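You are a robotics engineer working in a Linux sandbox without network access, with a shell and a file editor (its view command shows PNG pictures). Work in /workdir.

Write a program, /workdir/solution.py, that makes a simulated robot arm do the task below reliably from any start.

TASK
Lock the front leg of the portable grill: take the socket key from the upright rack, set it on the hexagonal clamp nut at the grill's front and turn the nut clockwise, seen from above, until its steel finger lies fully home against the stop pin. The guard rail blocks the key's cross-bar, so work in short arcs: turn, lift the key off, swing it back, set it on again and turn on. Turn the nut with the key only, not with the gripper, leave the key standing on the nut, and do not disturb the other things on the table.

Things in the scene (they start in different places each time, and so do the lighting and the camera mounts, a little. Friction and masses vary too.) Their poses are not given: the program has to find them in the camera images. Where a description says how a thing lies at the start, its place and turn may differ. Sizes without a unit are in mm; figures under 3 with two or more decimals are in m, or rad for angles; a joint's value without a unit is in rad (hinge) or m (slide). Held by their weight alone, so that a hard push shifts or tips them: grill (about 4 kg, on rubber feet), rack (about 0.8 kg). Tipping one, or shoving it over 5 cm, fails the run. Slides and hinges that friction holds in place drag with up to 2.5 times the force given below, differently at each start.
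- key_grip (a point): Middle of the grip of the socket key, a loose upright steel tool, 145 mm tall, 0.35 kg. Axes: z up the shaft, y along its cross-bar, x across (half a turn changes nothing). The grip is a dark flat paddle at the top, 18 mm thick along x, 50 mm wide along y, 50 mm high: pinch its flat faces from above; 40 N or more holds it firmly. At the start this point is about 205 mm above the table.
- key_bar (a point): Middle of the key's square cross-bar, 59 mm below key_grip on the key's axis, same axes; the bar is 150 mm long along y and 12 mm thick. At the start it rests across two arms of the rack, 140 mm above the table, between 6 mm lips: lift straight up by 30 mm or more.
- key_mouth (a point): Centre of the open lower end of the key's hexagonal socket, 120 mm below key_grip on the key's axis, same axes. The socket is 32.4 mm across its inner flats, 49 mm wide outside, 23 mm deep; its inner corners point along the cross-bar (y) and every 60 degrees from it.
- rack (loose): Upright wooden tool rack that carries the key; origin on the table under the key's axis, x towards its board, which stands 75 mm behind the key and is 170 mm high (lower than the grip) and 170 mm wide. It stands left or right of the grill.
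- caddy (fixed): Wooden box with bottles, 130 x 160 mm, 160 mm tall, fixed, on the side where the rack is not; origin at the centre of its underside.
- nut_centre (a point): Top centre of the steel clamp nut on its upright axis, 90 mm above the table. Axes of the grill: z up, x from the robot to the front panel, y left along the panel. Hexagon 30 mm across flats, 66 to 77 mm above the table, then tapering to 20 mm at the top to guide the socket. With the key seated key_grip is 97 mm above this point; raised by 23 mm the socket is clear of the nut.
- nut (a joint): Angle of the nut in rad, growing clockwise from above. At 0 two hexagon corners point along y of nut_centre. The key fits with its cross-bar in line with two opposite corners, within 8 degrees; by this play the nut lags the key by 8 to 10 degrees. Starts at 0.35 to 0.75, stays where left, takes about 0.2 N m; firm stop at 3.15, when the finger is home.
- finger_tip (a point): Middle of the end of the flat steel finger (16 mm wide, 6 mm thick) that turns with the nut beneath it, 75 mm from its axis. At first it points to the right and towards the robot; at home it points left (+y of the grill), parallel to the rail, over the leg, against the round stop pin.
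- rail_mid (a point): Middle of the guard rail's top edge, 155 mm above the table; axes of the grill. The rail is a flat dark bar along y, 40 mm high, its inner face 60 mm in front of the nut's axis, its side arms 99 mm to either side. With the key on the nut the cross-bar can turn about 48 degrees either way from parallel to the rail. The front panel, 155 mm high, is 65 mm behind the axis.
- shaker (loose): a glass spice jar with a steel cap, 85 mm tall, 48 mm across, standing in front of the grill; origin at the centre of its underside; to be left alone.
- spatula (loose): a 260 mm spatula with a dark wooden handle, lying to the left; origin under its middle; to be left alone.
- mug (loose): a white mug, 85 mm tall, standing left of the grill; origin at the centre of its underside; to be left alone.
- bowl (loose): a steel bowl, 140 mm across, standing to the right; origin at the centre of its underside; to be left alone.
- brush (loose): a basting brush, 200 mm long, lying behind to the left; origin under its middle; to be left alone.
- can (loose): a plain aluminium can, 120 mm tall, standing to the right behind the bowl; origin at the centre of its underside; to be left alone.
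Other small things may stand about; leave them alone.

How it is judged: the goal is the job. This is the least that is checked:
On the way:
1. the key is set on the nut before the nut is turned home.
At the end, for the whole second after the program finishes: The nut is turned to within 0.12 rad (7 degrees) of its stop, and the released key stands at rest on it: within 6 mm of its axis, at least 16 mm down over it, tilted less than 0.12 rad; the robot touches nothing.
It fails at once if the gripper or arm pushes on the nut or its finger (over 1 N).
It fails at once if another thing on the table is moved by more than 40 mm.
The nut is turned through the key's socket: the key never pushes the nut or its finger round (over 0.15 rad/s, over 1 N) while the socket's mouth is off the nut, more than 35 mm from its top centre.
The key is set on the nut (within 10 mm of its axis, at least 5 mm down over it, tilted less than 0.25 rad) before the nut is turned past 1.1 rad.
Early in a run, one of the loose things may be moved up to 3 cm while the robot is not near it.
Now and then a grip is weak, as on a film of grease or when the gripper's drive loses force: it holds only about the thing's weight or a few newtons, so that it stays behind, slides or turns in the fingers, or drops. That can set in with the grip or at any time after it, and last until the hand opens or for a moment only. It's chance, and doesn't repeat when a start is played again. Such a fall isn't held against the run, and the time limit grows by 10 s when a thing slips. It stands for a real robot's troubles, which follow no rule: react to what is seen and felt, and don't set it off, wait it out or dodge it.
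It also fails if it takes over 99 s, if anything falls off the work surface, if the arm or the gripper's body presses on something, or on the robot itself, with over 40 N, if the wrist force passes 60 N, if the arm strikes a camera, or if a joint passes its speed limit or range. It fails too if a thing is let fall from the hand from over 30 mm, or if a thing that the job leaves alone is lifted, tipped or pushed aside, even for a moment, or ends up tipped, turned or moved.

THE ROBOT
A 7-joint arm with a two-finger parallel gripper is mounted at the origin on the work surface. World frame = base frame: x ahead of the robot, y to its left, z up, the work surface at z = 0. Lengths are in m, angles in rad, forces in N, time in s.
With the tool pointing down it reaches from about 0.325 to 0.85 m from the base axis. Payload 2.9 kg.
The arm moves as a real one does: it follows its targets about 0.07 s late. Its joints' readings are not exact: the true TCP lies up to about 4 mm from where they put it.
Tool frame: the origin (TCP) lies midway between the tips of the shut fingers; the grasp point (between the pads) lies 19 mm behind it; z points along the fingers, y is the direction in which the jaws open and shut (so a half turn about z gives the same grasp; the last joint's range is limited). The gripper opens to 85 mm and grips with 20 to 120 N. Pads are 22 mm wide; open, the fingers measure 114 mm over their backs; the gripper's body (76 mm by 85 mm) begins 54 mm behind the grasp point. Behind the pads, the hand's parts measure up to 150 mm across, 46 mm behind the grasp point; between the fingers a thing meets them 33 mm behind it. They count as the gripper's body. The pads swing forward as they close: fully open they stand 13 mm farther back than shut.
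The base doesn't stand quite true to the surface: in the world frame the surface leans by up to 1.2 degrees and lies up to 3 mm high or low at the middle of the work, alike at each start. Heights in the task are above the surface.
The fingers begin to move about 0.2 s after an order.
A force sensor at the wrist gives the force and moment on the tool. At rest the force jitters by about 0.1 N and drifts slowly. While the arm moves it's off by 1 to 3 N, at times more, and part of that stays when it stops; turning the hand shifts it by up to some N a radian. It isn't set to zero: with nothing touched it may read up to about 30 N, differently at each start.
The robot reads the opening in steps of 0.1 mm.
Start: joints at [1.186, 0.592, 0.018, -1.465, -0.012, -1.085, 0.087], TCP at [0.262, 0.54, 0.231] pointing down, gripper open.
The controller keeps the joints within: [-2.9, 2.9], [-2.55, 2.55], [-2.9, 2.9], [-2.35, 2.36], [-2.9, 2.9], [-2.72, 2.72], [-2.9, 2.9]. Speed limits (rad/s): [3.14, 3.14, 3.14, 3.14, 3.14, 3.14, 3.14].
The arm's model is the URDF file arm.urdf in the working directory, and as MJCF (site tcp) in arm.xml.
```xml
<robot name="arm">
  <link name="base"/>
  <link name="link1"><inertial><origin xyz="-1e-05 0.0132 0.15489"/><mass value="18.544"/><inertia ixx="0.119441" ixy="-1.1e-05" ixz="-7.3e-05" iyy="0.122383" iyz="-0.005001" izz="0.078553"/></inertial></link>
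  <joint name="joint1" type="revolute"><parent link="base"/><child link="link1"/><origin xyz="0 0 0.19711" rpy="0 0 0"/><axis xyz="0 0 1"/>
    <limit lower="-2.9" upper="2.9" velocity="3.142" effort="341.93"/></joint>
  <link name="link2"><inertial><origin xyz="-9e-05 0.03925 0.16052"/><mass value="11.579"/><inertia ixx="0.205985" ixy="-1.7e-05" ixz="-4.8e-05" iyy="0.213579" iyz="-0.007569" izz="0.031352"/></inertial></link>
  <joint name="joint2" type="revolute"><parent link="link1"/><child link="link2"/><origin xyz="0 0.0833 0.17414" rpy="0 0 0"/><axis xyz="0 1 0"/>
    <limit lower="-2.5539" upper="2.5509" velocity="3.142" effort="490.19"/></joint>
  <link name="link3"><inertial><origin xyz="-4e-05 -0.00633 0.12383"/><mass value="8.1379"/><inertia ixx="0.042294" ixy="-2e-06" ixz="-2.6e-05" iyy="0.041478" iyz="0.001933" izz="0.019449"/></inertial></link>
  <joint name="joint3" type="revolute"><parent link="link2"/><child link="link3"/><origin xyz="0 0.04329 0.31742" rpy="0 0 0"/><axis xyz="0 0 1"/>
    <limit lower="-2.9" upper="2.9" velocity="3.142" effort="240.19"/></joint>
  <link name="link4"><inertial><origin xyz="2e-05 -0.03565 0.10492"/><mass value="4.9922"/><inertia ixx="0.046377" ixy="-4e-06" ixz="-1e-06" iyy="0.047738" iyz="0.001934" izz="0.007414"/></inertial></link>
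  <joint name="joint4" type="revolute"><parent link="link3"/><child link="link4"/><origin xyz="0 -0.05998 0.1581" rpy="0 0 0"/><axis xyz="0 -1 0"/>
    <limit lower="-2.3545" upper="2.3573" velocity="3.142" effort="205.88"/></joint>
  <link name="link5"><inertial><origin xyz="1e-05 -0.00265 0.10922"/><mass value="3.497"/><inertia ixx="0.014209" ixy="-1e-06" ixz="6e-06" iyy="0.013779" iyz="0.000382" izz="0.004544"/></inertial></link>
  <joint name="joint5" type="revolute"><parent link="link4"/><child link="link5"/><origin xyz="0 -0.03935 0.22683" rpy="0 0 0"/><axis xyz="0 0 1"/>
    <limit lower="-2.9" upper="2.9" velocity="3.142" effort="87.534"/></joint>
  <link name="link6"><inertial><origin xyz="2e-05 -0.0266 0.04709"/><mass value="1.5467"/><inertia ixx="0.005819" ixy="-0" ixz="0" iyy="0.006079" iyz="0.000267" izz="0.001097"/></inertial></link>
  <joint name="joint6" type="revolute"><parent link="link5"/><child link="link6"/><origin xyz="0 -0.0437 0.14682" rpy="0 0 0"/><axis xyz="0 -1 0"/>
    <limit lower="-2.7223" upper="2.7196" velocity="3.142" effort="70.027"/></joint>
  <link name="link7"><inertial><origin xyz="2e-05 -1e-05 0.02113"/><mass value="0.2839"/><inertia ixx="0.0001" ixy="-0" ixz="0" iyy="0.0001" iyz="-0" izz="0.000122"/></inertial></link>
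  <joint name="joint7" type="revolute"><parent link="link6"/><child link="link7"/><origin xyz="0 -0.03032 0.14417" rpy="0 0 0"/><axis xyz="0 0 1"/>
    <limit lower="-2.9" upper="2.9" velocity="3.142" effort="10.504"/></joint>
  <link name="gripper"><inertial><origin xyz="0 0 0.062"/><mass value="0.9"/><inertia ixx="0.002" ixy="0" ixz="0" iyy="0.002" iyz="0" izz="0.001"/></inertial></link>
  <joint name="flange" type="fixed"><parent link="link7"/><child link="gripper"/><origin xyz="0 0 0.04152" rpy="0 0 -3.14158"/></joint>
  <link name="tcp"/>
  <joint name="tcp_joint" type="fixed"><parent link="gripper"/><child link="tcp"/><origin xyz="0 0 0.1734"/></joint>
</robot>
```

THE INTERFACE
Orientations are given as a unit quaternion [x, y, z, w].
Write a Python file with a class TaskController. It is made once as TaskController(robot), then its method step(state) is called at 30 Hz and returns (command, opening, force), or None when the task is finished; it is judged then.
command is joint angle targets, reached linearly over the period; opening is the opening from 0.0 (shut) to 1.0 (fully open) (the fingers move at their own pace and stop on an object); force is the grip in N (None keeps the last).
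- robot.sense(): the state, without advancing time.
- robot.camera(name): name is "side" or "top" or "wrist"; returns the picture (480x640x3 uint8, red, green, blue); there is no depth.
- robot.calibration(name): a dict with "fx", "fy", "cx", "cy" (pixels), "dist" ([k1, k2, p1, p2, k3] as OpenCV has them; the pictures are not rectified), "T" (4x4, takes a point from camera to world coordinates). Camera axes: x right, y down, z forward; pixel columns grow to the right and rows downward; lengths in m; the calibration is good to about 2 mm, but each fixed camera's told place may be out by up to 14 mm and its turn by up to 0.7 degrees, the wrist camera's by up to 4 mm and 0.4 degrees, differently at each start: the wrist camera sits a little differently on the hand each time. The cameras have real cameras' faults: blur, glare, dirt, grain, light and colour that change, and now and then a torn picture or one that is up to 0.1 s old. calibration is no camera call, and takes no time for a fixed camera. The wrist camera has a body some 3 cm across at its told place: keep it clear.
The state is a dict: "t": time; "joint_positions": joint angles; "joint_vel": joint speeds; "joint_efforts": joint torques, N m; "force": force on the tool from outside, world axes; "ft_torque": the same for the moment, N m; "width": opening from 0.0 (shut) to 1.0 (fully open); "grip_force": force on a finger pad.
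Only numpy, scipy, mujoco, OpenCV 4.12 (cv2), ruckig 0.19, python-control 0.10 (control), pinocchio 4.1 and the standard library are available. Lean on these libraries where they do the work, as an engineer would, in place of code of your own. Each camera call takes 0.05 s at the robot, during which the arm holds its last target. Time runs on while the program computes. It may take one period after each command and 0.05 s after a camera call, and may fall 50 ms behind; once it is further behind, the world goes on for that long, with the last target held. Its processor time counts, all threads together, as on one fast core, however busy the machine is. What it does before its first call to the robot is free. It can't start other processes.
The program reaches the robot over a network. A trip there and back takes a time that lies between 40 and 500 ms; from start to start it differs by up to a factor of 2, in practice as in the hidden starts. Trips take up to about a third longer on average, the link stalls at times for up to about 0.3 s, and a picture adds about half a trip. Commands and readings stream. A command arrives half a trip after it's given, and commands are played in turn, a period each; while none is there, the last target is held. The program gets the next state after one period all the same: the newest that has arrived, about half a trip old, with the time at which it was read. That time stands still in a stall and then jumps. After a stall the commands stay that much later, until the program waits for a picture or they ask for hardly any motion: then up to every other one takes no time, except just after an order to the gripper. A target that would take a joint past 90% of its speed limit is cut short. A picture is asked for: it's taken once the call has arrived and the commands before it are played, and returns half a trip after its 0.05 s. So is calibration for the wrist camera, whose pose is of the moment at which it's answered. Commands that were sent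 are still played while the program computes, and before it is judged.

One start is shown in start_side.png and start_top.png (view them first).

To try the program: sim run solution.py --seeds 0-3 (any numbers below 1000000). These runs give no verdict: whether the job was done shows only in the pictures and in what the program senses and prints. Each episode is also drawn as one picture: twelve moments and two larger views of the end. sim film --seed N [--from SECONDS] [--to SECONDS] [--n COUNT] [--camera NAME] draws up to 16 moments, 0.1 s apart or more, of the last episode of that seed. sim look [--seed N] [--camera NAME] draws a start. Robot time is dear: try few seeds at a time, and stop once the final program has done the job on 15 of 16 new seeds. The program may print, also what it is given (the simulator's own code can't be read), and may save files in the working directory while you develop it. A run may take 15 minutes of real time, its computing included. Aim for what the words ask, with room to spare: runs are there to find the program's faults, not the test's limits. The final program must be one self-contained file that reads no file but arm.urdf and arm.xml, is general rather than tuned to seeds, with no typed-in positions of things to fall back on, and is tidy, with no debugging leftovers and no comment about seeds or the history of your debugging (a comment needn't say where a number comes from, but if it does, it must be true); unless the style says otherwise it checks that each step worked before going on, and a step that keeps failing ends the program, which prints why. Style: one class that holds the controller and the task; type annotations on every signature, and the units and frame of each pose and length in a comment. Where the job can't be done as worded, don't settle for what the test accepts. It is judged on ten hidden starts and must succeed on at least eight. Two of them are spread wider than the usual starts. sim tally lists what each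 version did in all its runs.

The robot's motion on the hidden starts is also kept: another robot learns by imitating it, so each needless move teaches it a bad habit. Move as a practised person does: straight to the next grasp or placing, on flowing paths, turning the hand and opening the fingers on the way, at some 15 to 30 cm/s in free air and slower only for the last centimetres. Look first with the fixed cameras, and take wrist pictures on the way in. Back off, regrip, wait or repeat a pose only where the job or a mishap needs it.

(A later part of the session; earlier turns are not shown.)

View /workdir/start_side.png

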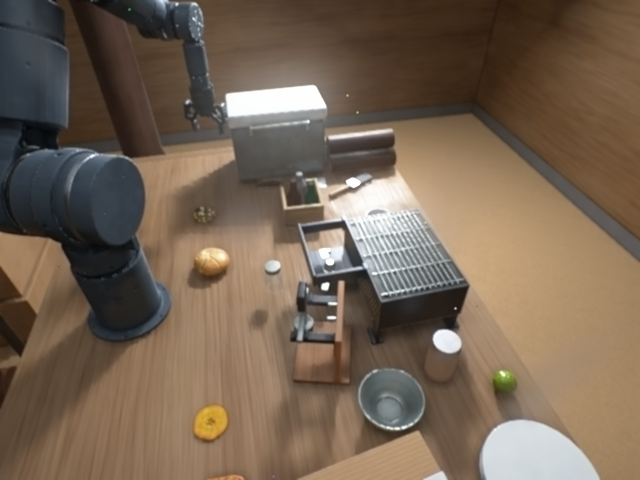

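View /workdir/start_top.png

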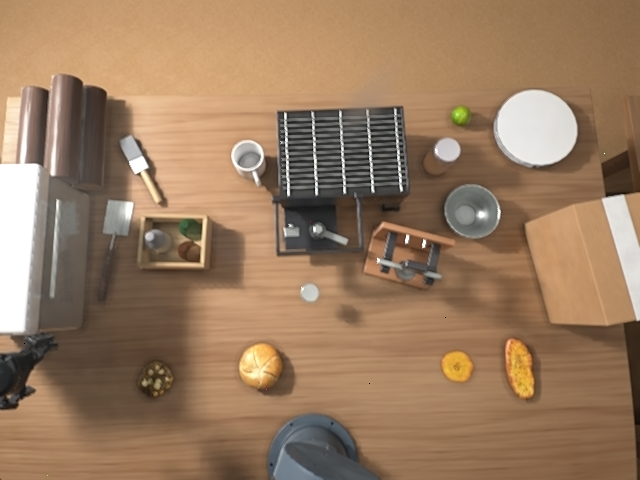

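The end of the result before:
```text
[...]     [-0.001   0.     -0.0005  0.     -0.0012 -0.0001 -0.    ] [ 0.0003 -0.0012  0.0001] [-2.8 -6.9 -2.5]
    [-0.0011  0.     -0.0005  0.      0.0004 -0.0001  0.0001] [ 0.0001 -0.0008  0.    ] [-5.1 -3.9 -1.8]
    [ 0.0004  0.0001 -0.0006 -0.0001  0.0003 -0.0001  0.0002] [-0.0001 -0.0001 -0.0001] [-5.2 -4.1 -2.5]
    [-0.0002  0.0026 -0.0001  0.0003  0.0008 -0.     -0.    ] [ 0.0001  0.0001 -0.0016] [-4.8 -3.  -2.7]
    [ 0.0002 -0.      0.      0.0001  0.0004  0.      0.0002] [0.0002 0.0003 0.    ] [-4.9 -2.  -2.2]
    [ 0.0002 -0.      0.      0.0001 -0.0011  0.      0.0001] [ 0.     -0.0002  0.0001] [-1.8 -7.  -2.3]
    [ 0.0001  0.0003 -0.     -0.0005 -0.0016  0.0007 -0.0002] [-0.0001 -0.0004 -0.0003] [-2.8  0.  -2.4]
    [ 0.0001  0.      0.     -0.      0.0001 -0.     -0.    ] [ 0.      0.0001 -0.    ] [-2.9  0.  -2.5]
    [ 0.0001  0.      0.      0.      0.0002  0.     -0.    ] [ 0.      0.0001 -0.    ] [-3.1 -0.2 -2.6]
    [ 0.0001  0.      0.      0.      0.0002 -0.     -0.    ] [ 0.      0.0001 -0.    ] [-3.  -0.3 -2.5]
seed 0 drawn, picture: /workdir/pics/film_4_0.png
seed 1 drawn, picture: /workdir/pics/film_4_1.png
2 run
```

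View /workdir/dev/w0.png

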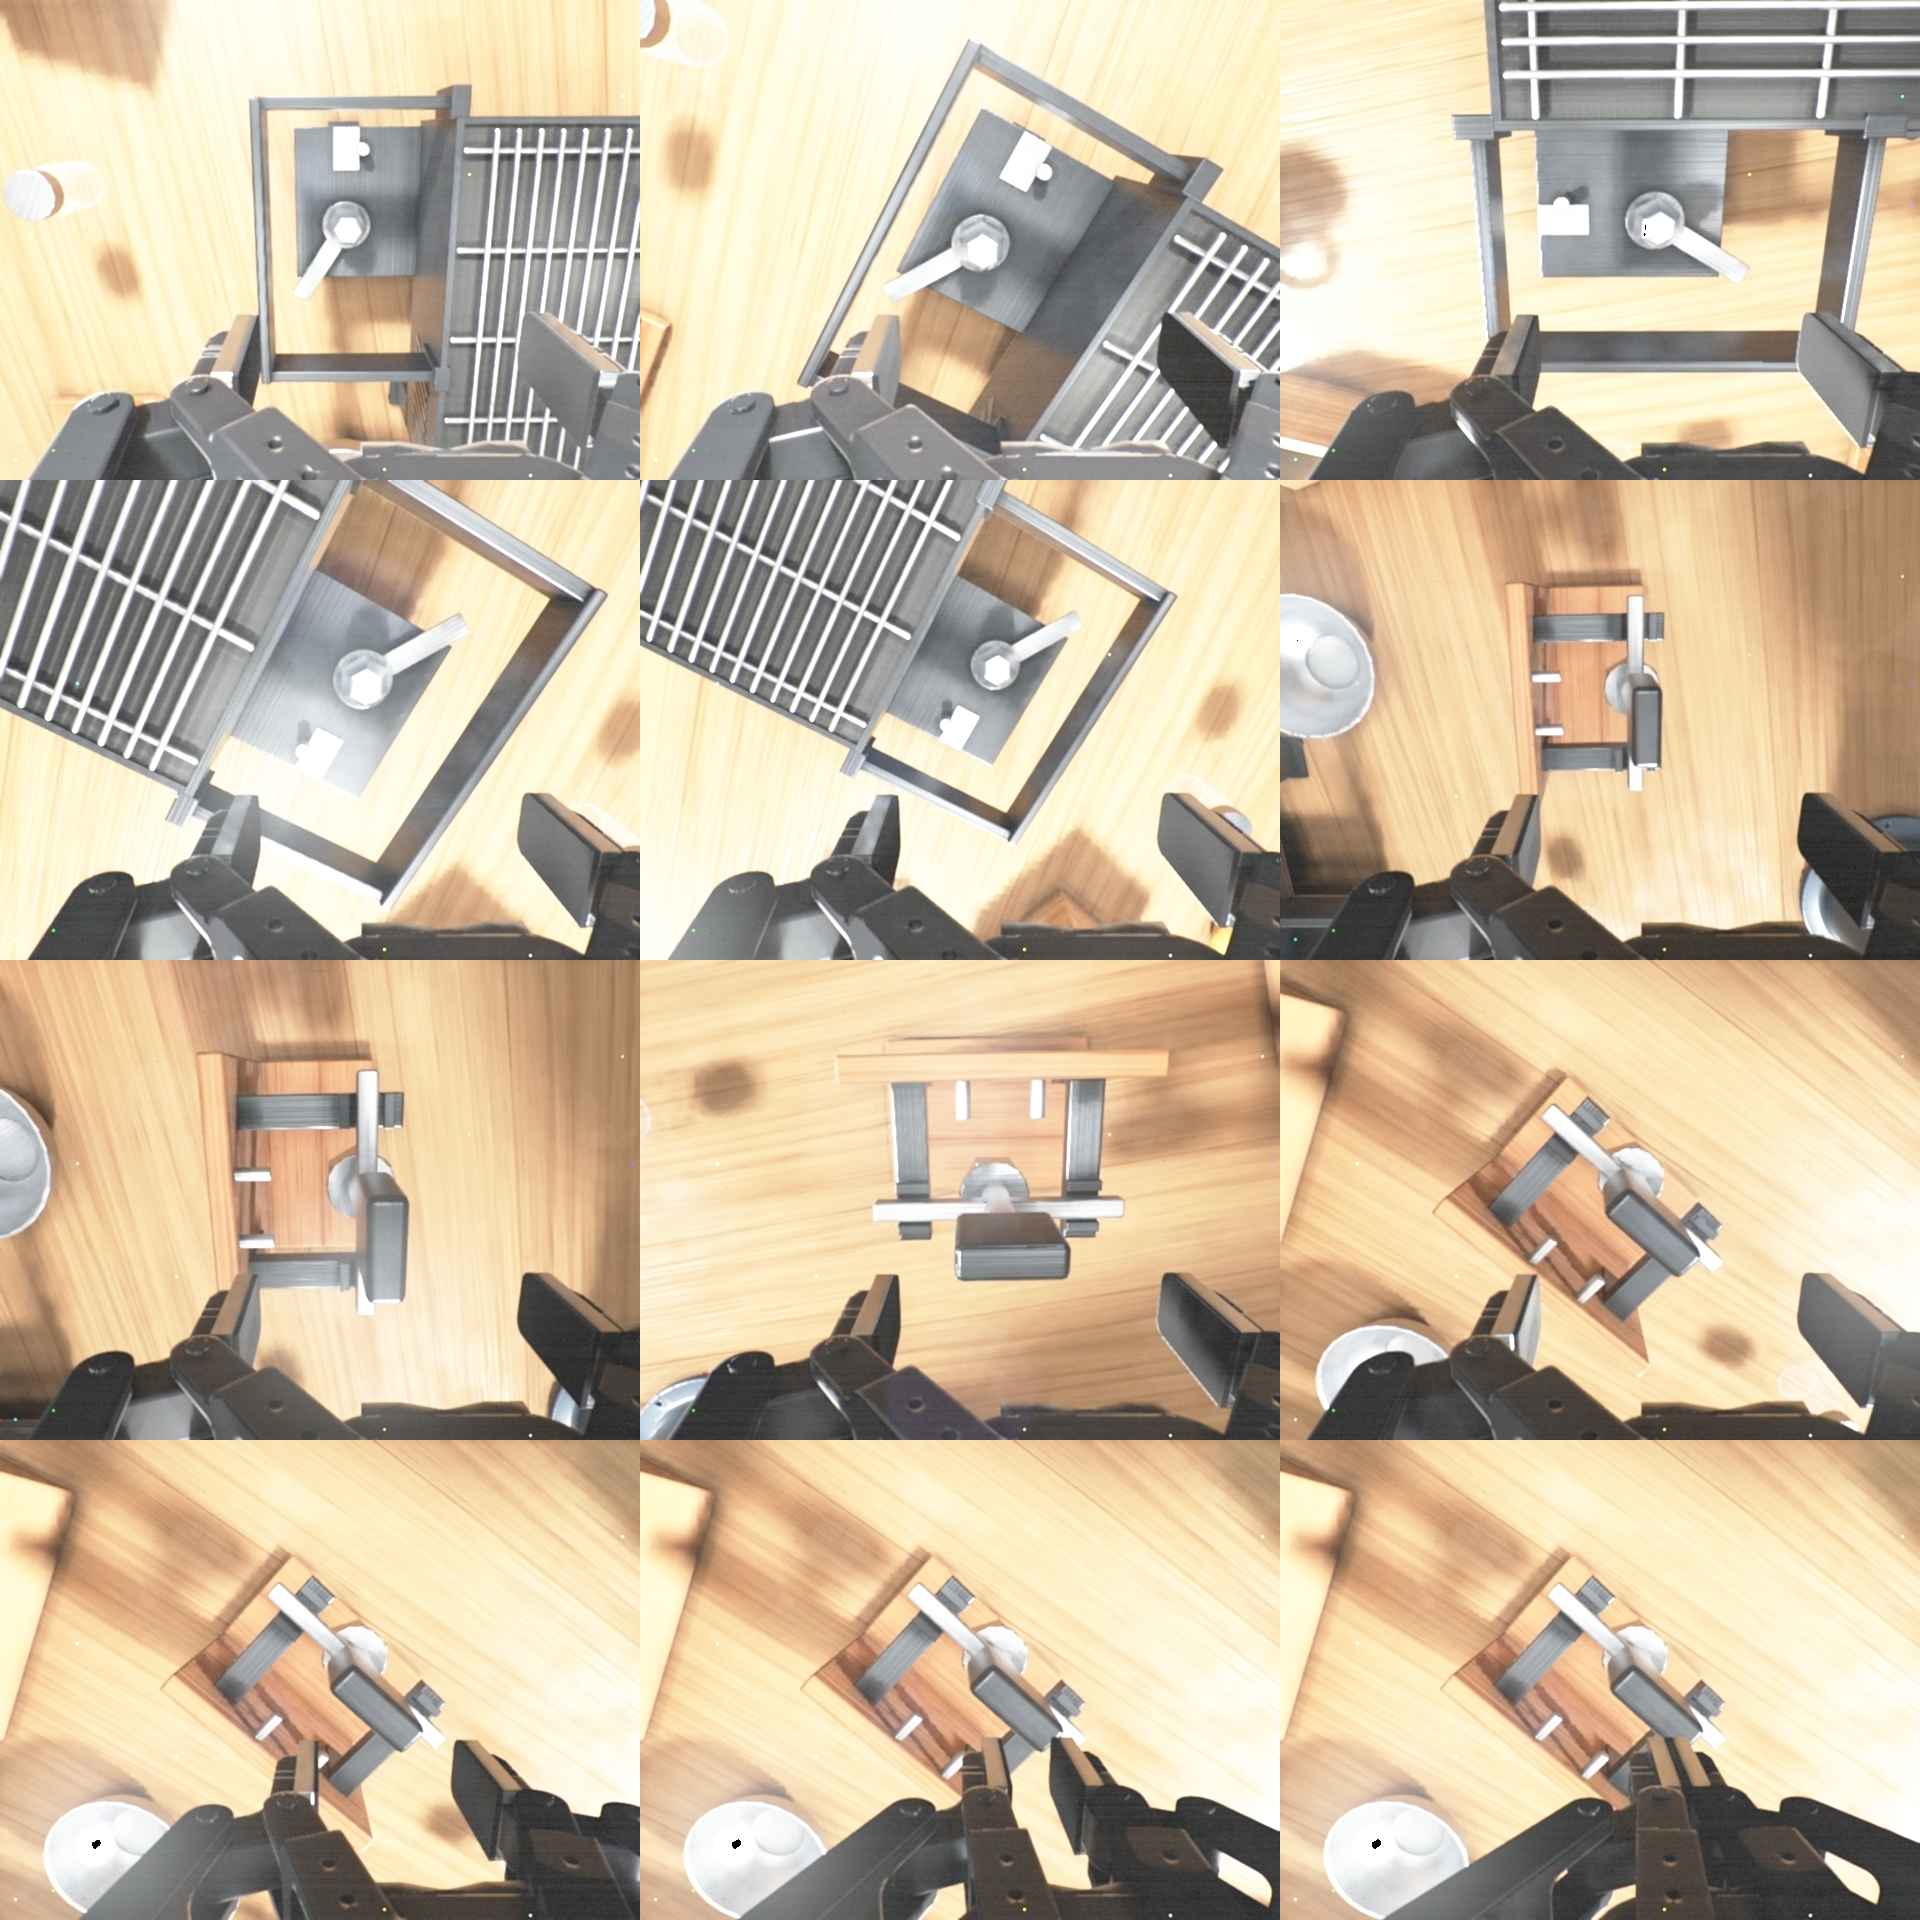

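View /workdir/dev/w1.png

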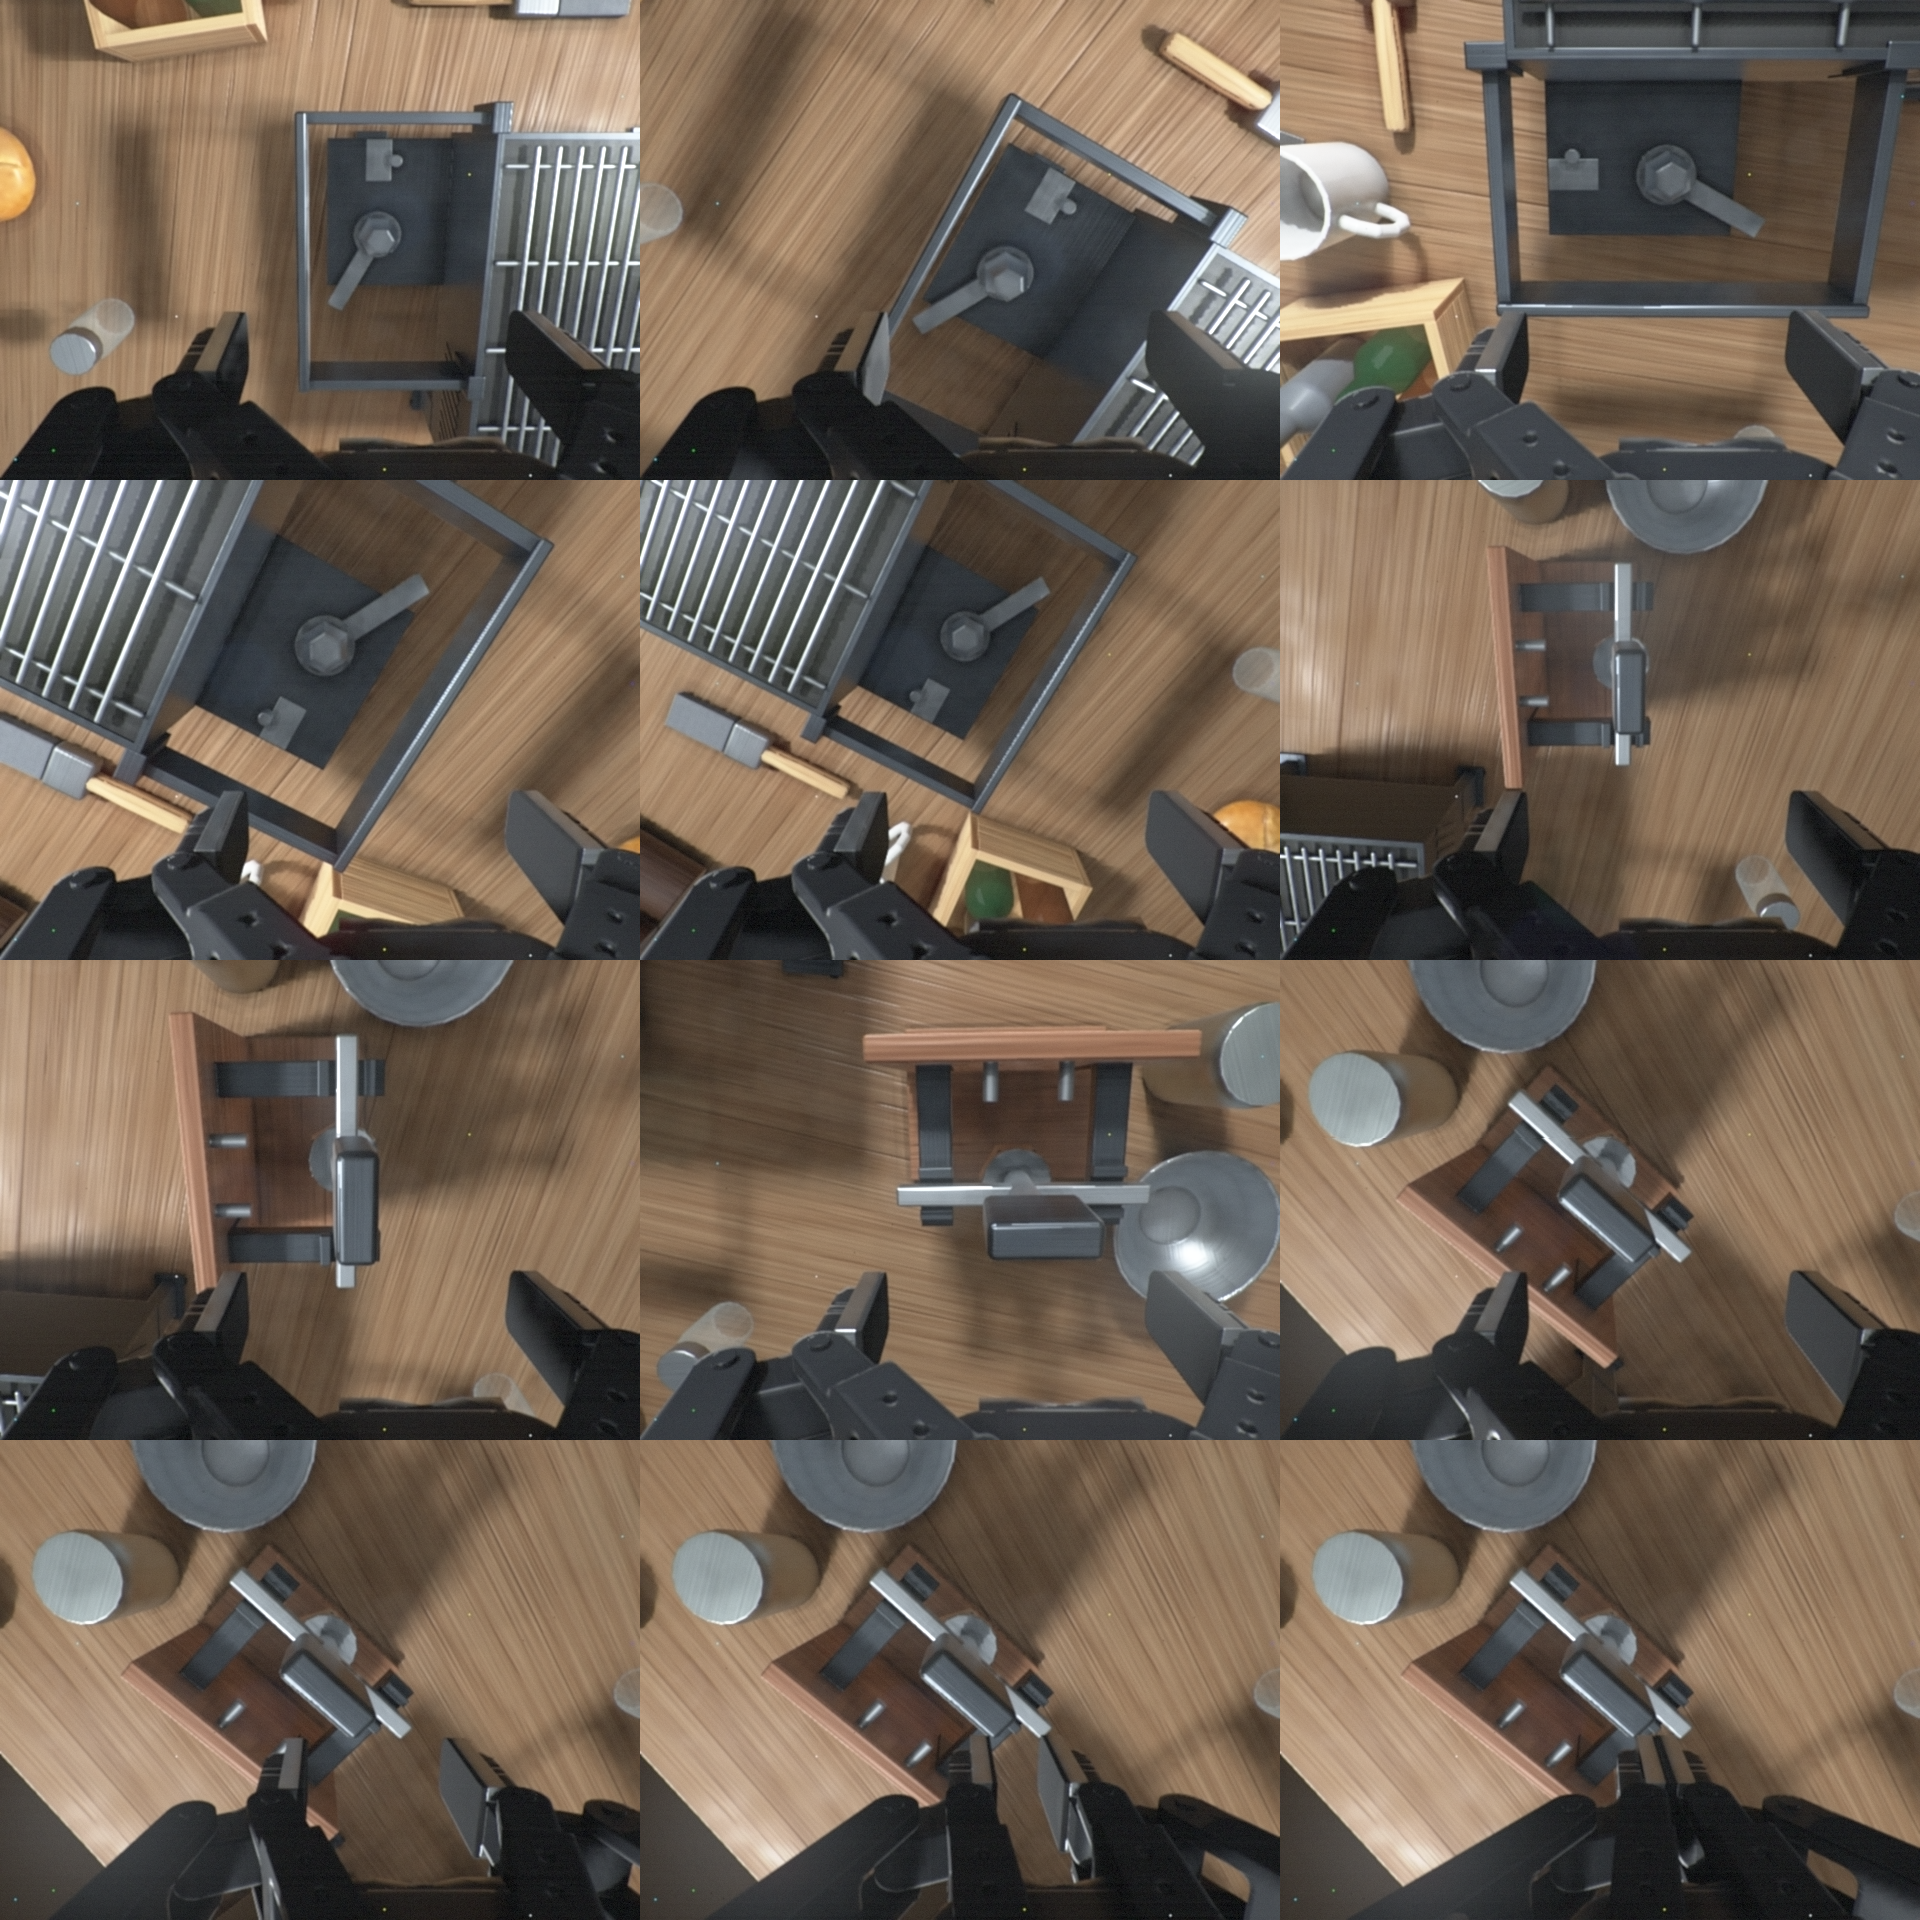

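```bash
cd /workdir/dev; python -c "
from common import *
P=[pickle.load(open(f'p1_{s}.pkl','rb'))[1] for s in (0,1)]
up=lambda i,k: cv2.resize(i,None,fx=k,fy=k,interpolation=cv2.INTER_CUBIC)
save('m.png',up(P[1][3][0][20:340,160:640],4))
save('m2.png',np.vstack([np.hstack([up(P[s][8][0][40:360,180:560],2.5) for s in (0,1)]),np.hstack([up(P[s][7][0][40:360,100:480],2.5) for s in (0,1)])]))
save('m3.png',np.vstack([up(P[0][7][0][280:480,140:640],4),up(P[1][8][0][280:480,140:640],4)]))
"
```

View /workdir/dev/m.png

View /workdir/dev/m2.png

View /workdir/dev/m3.png

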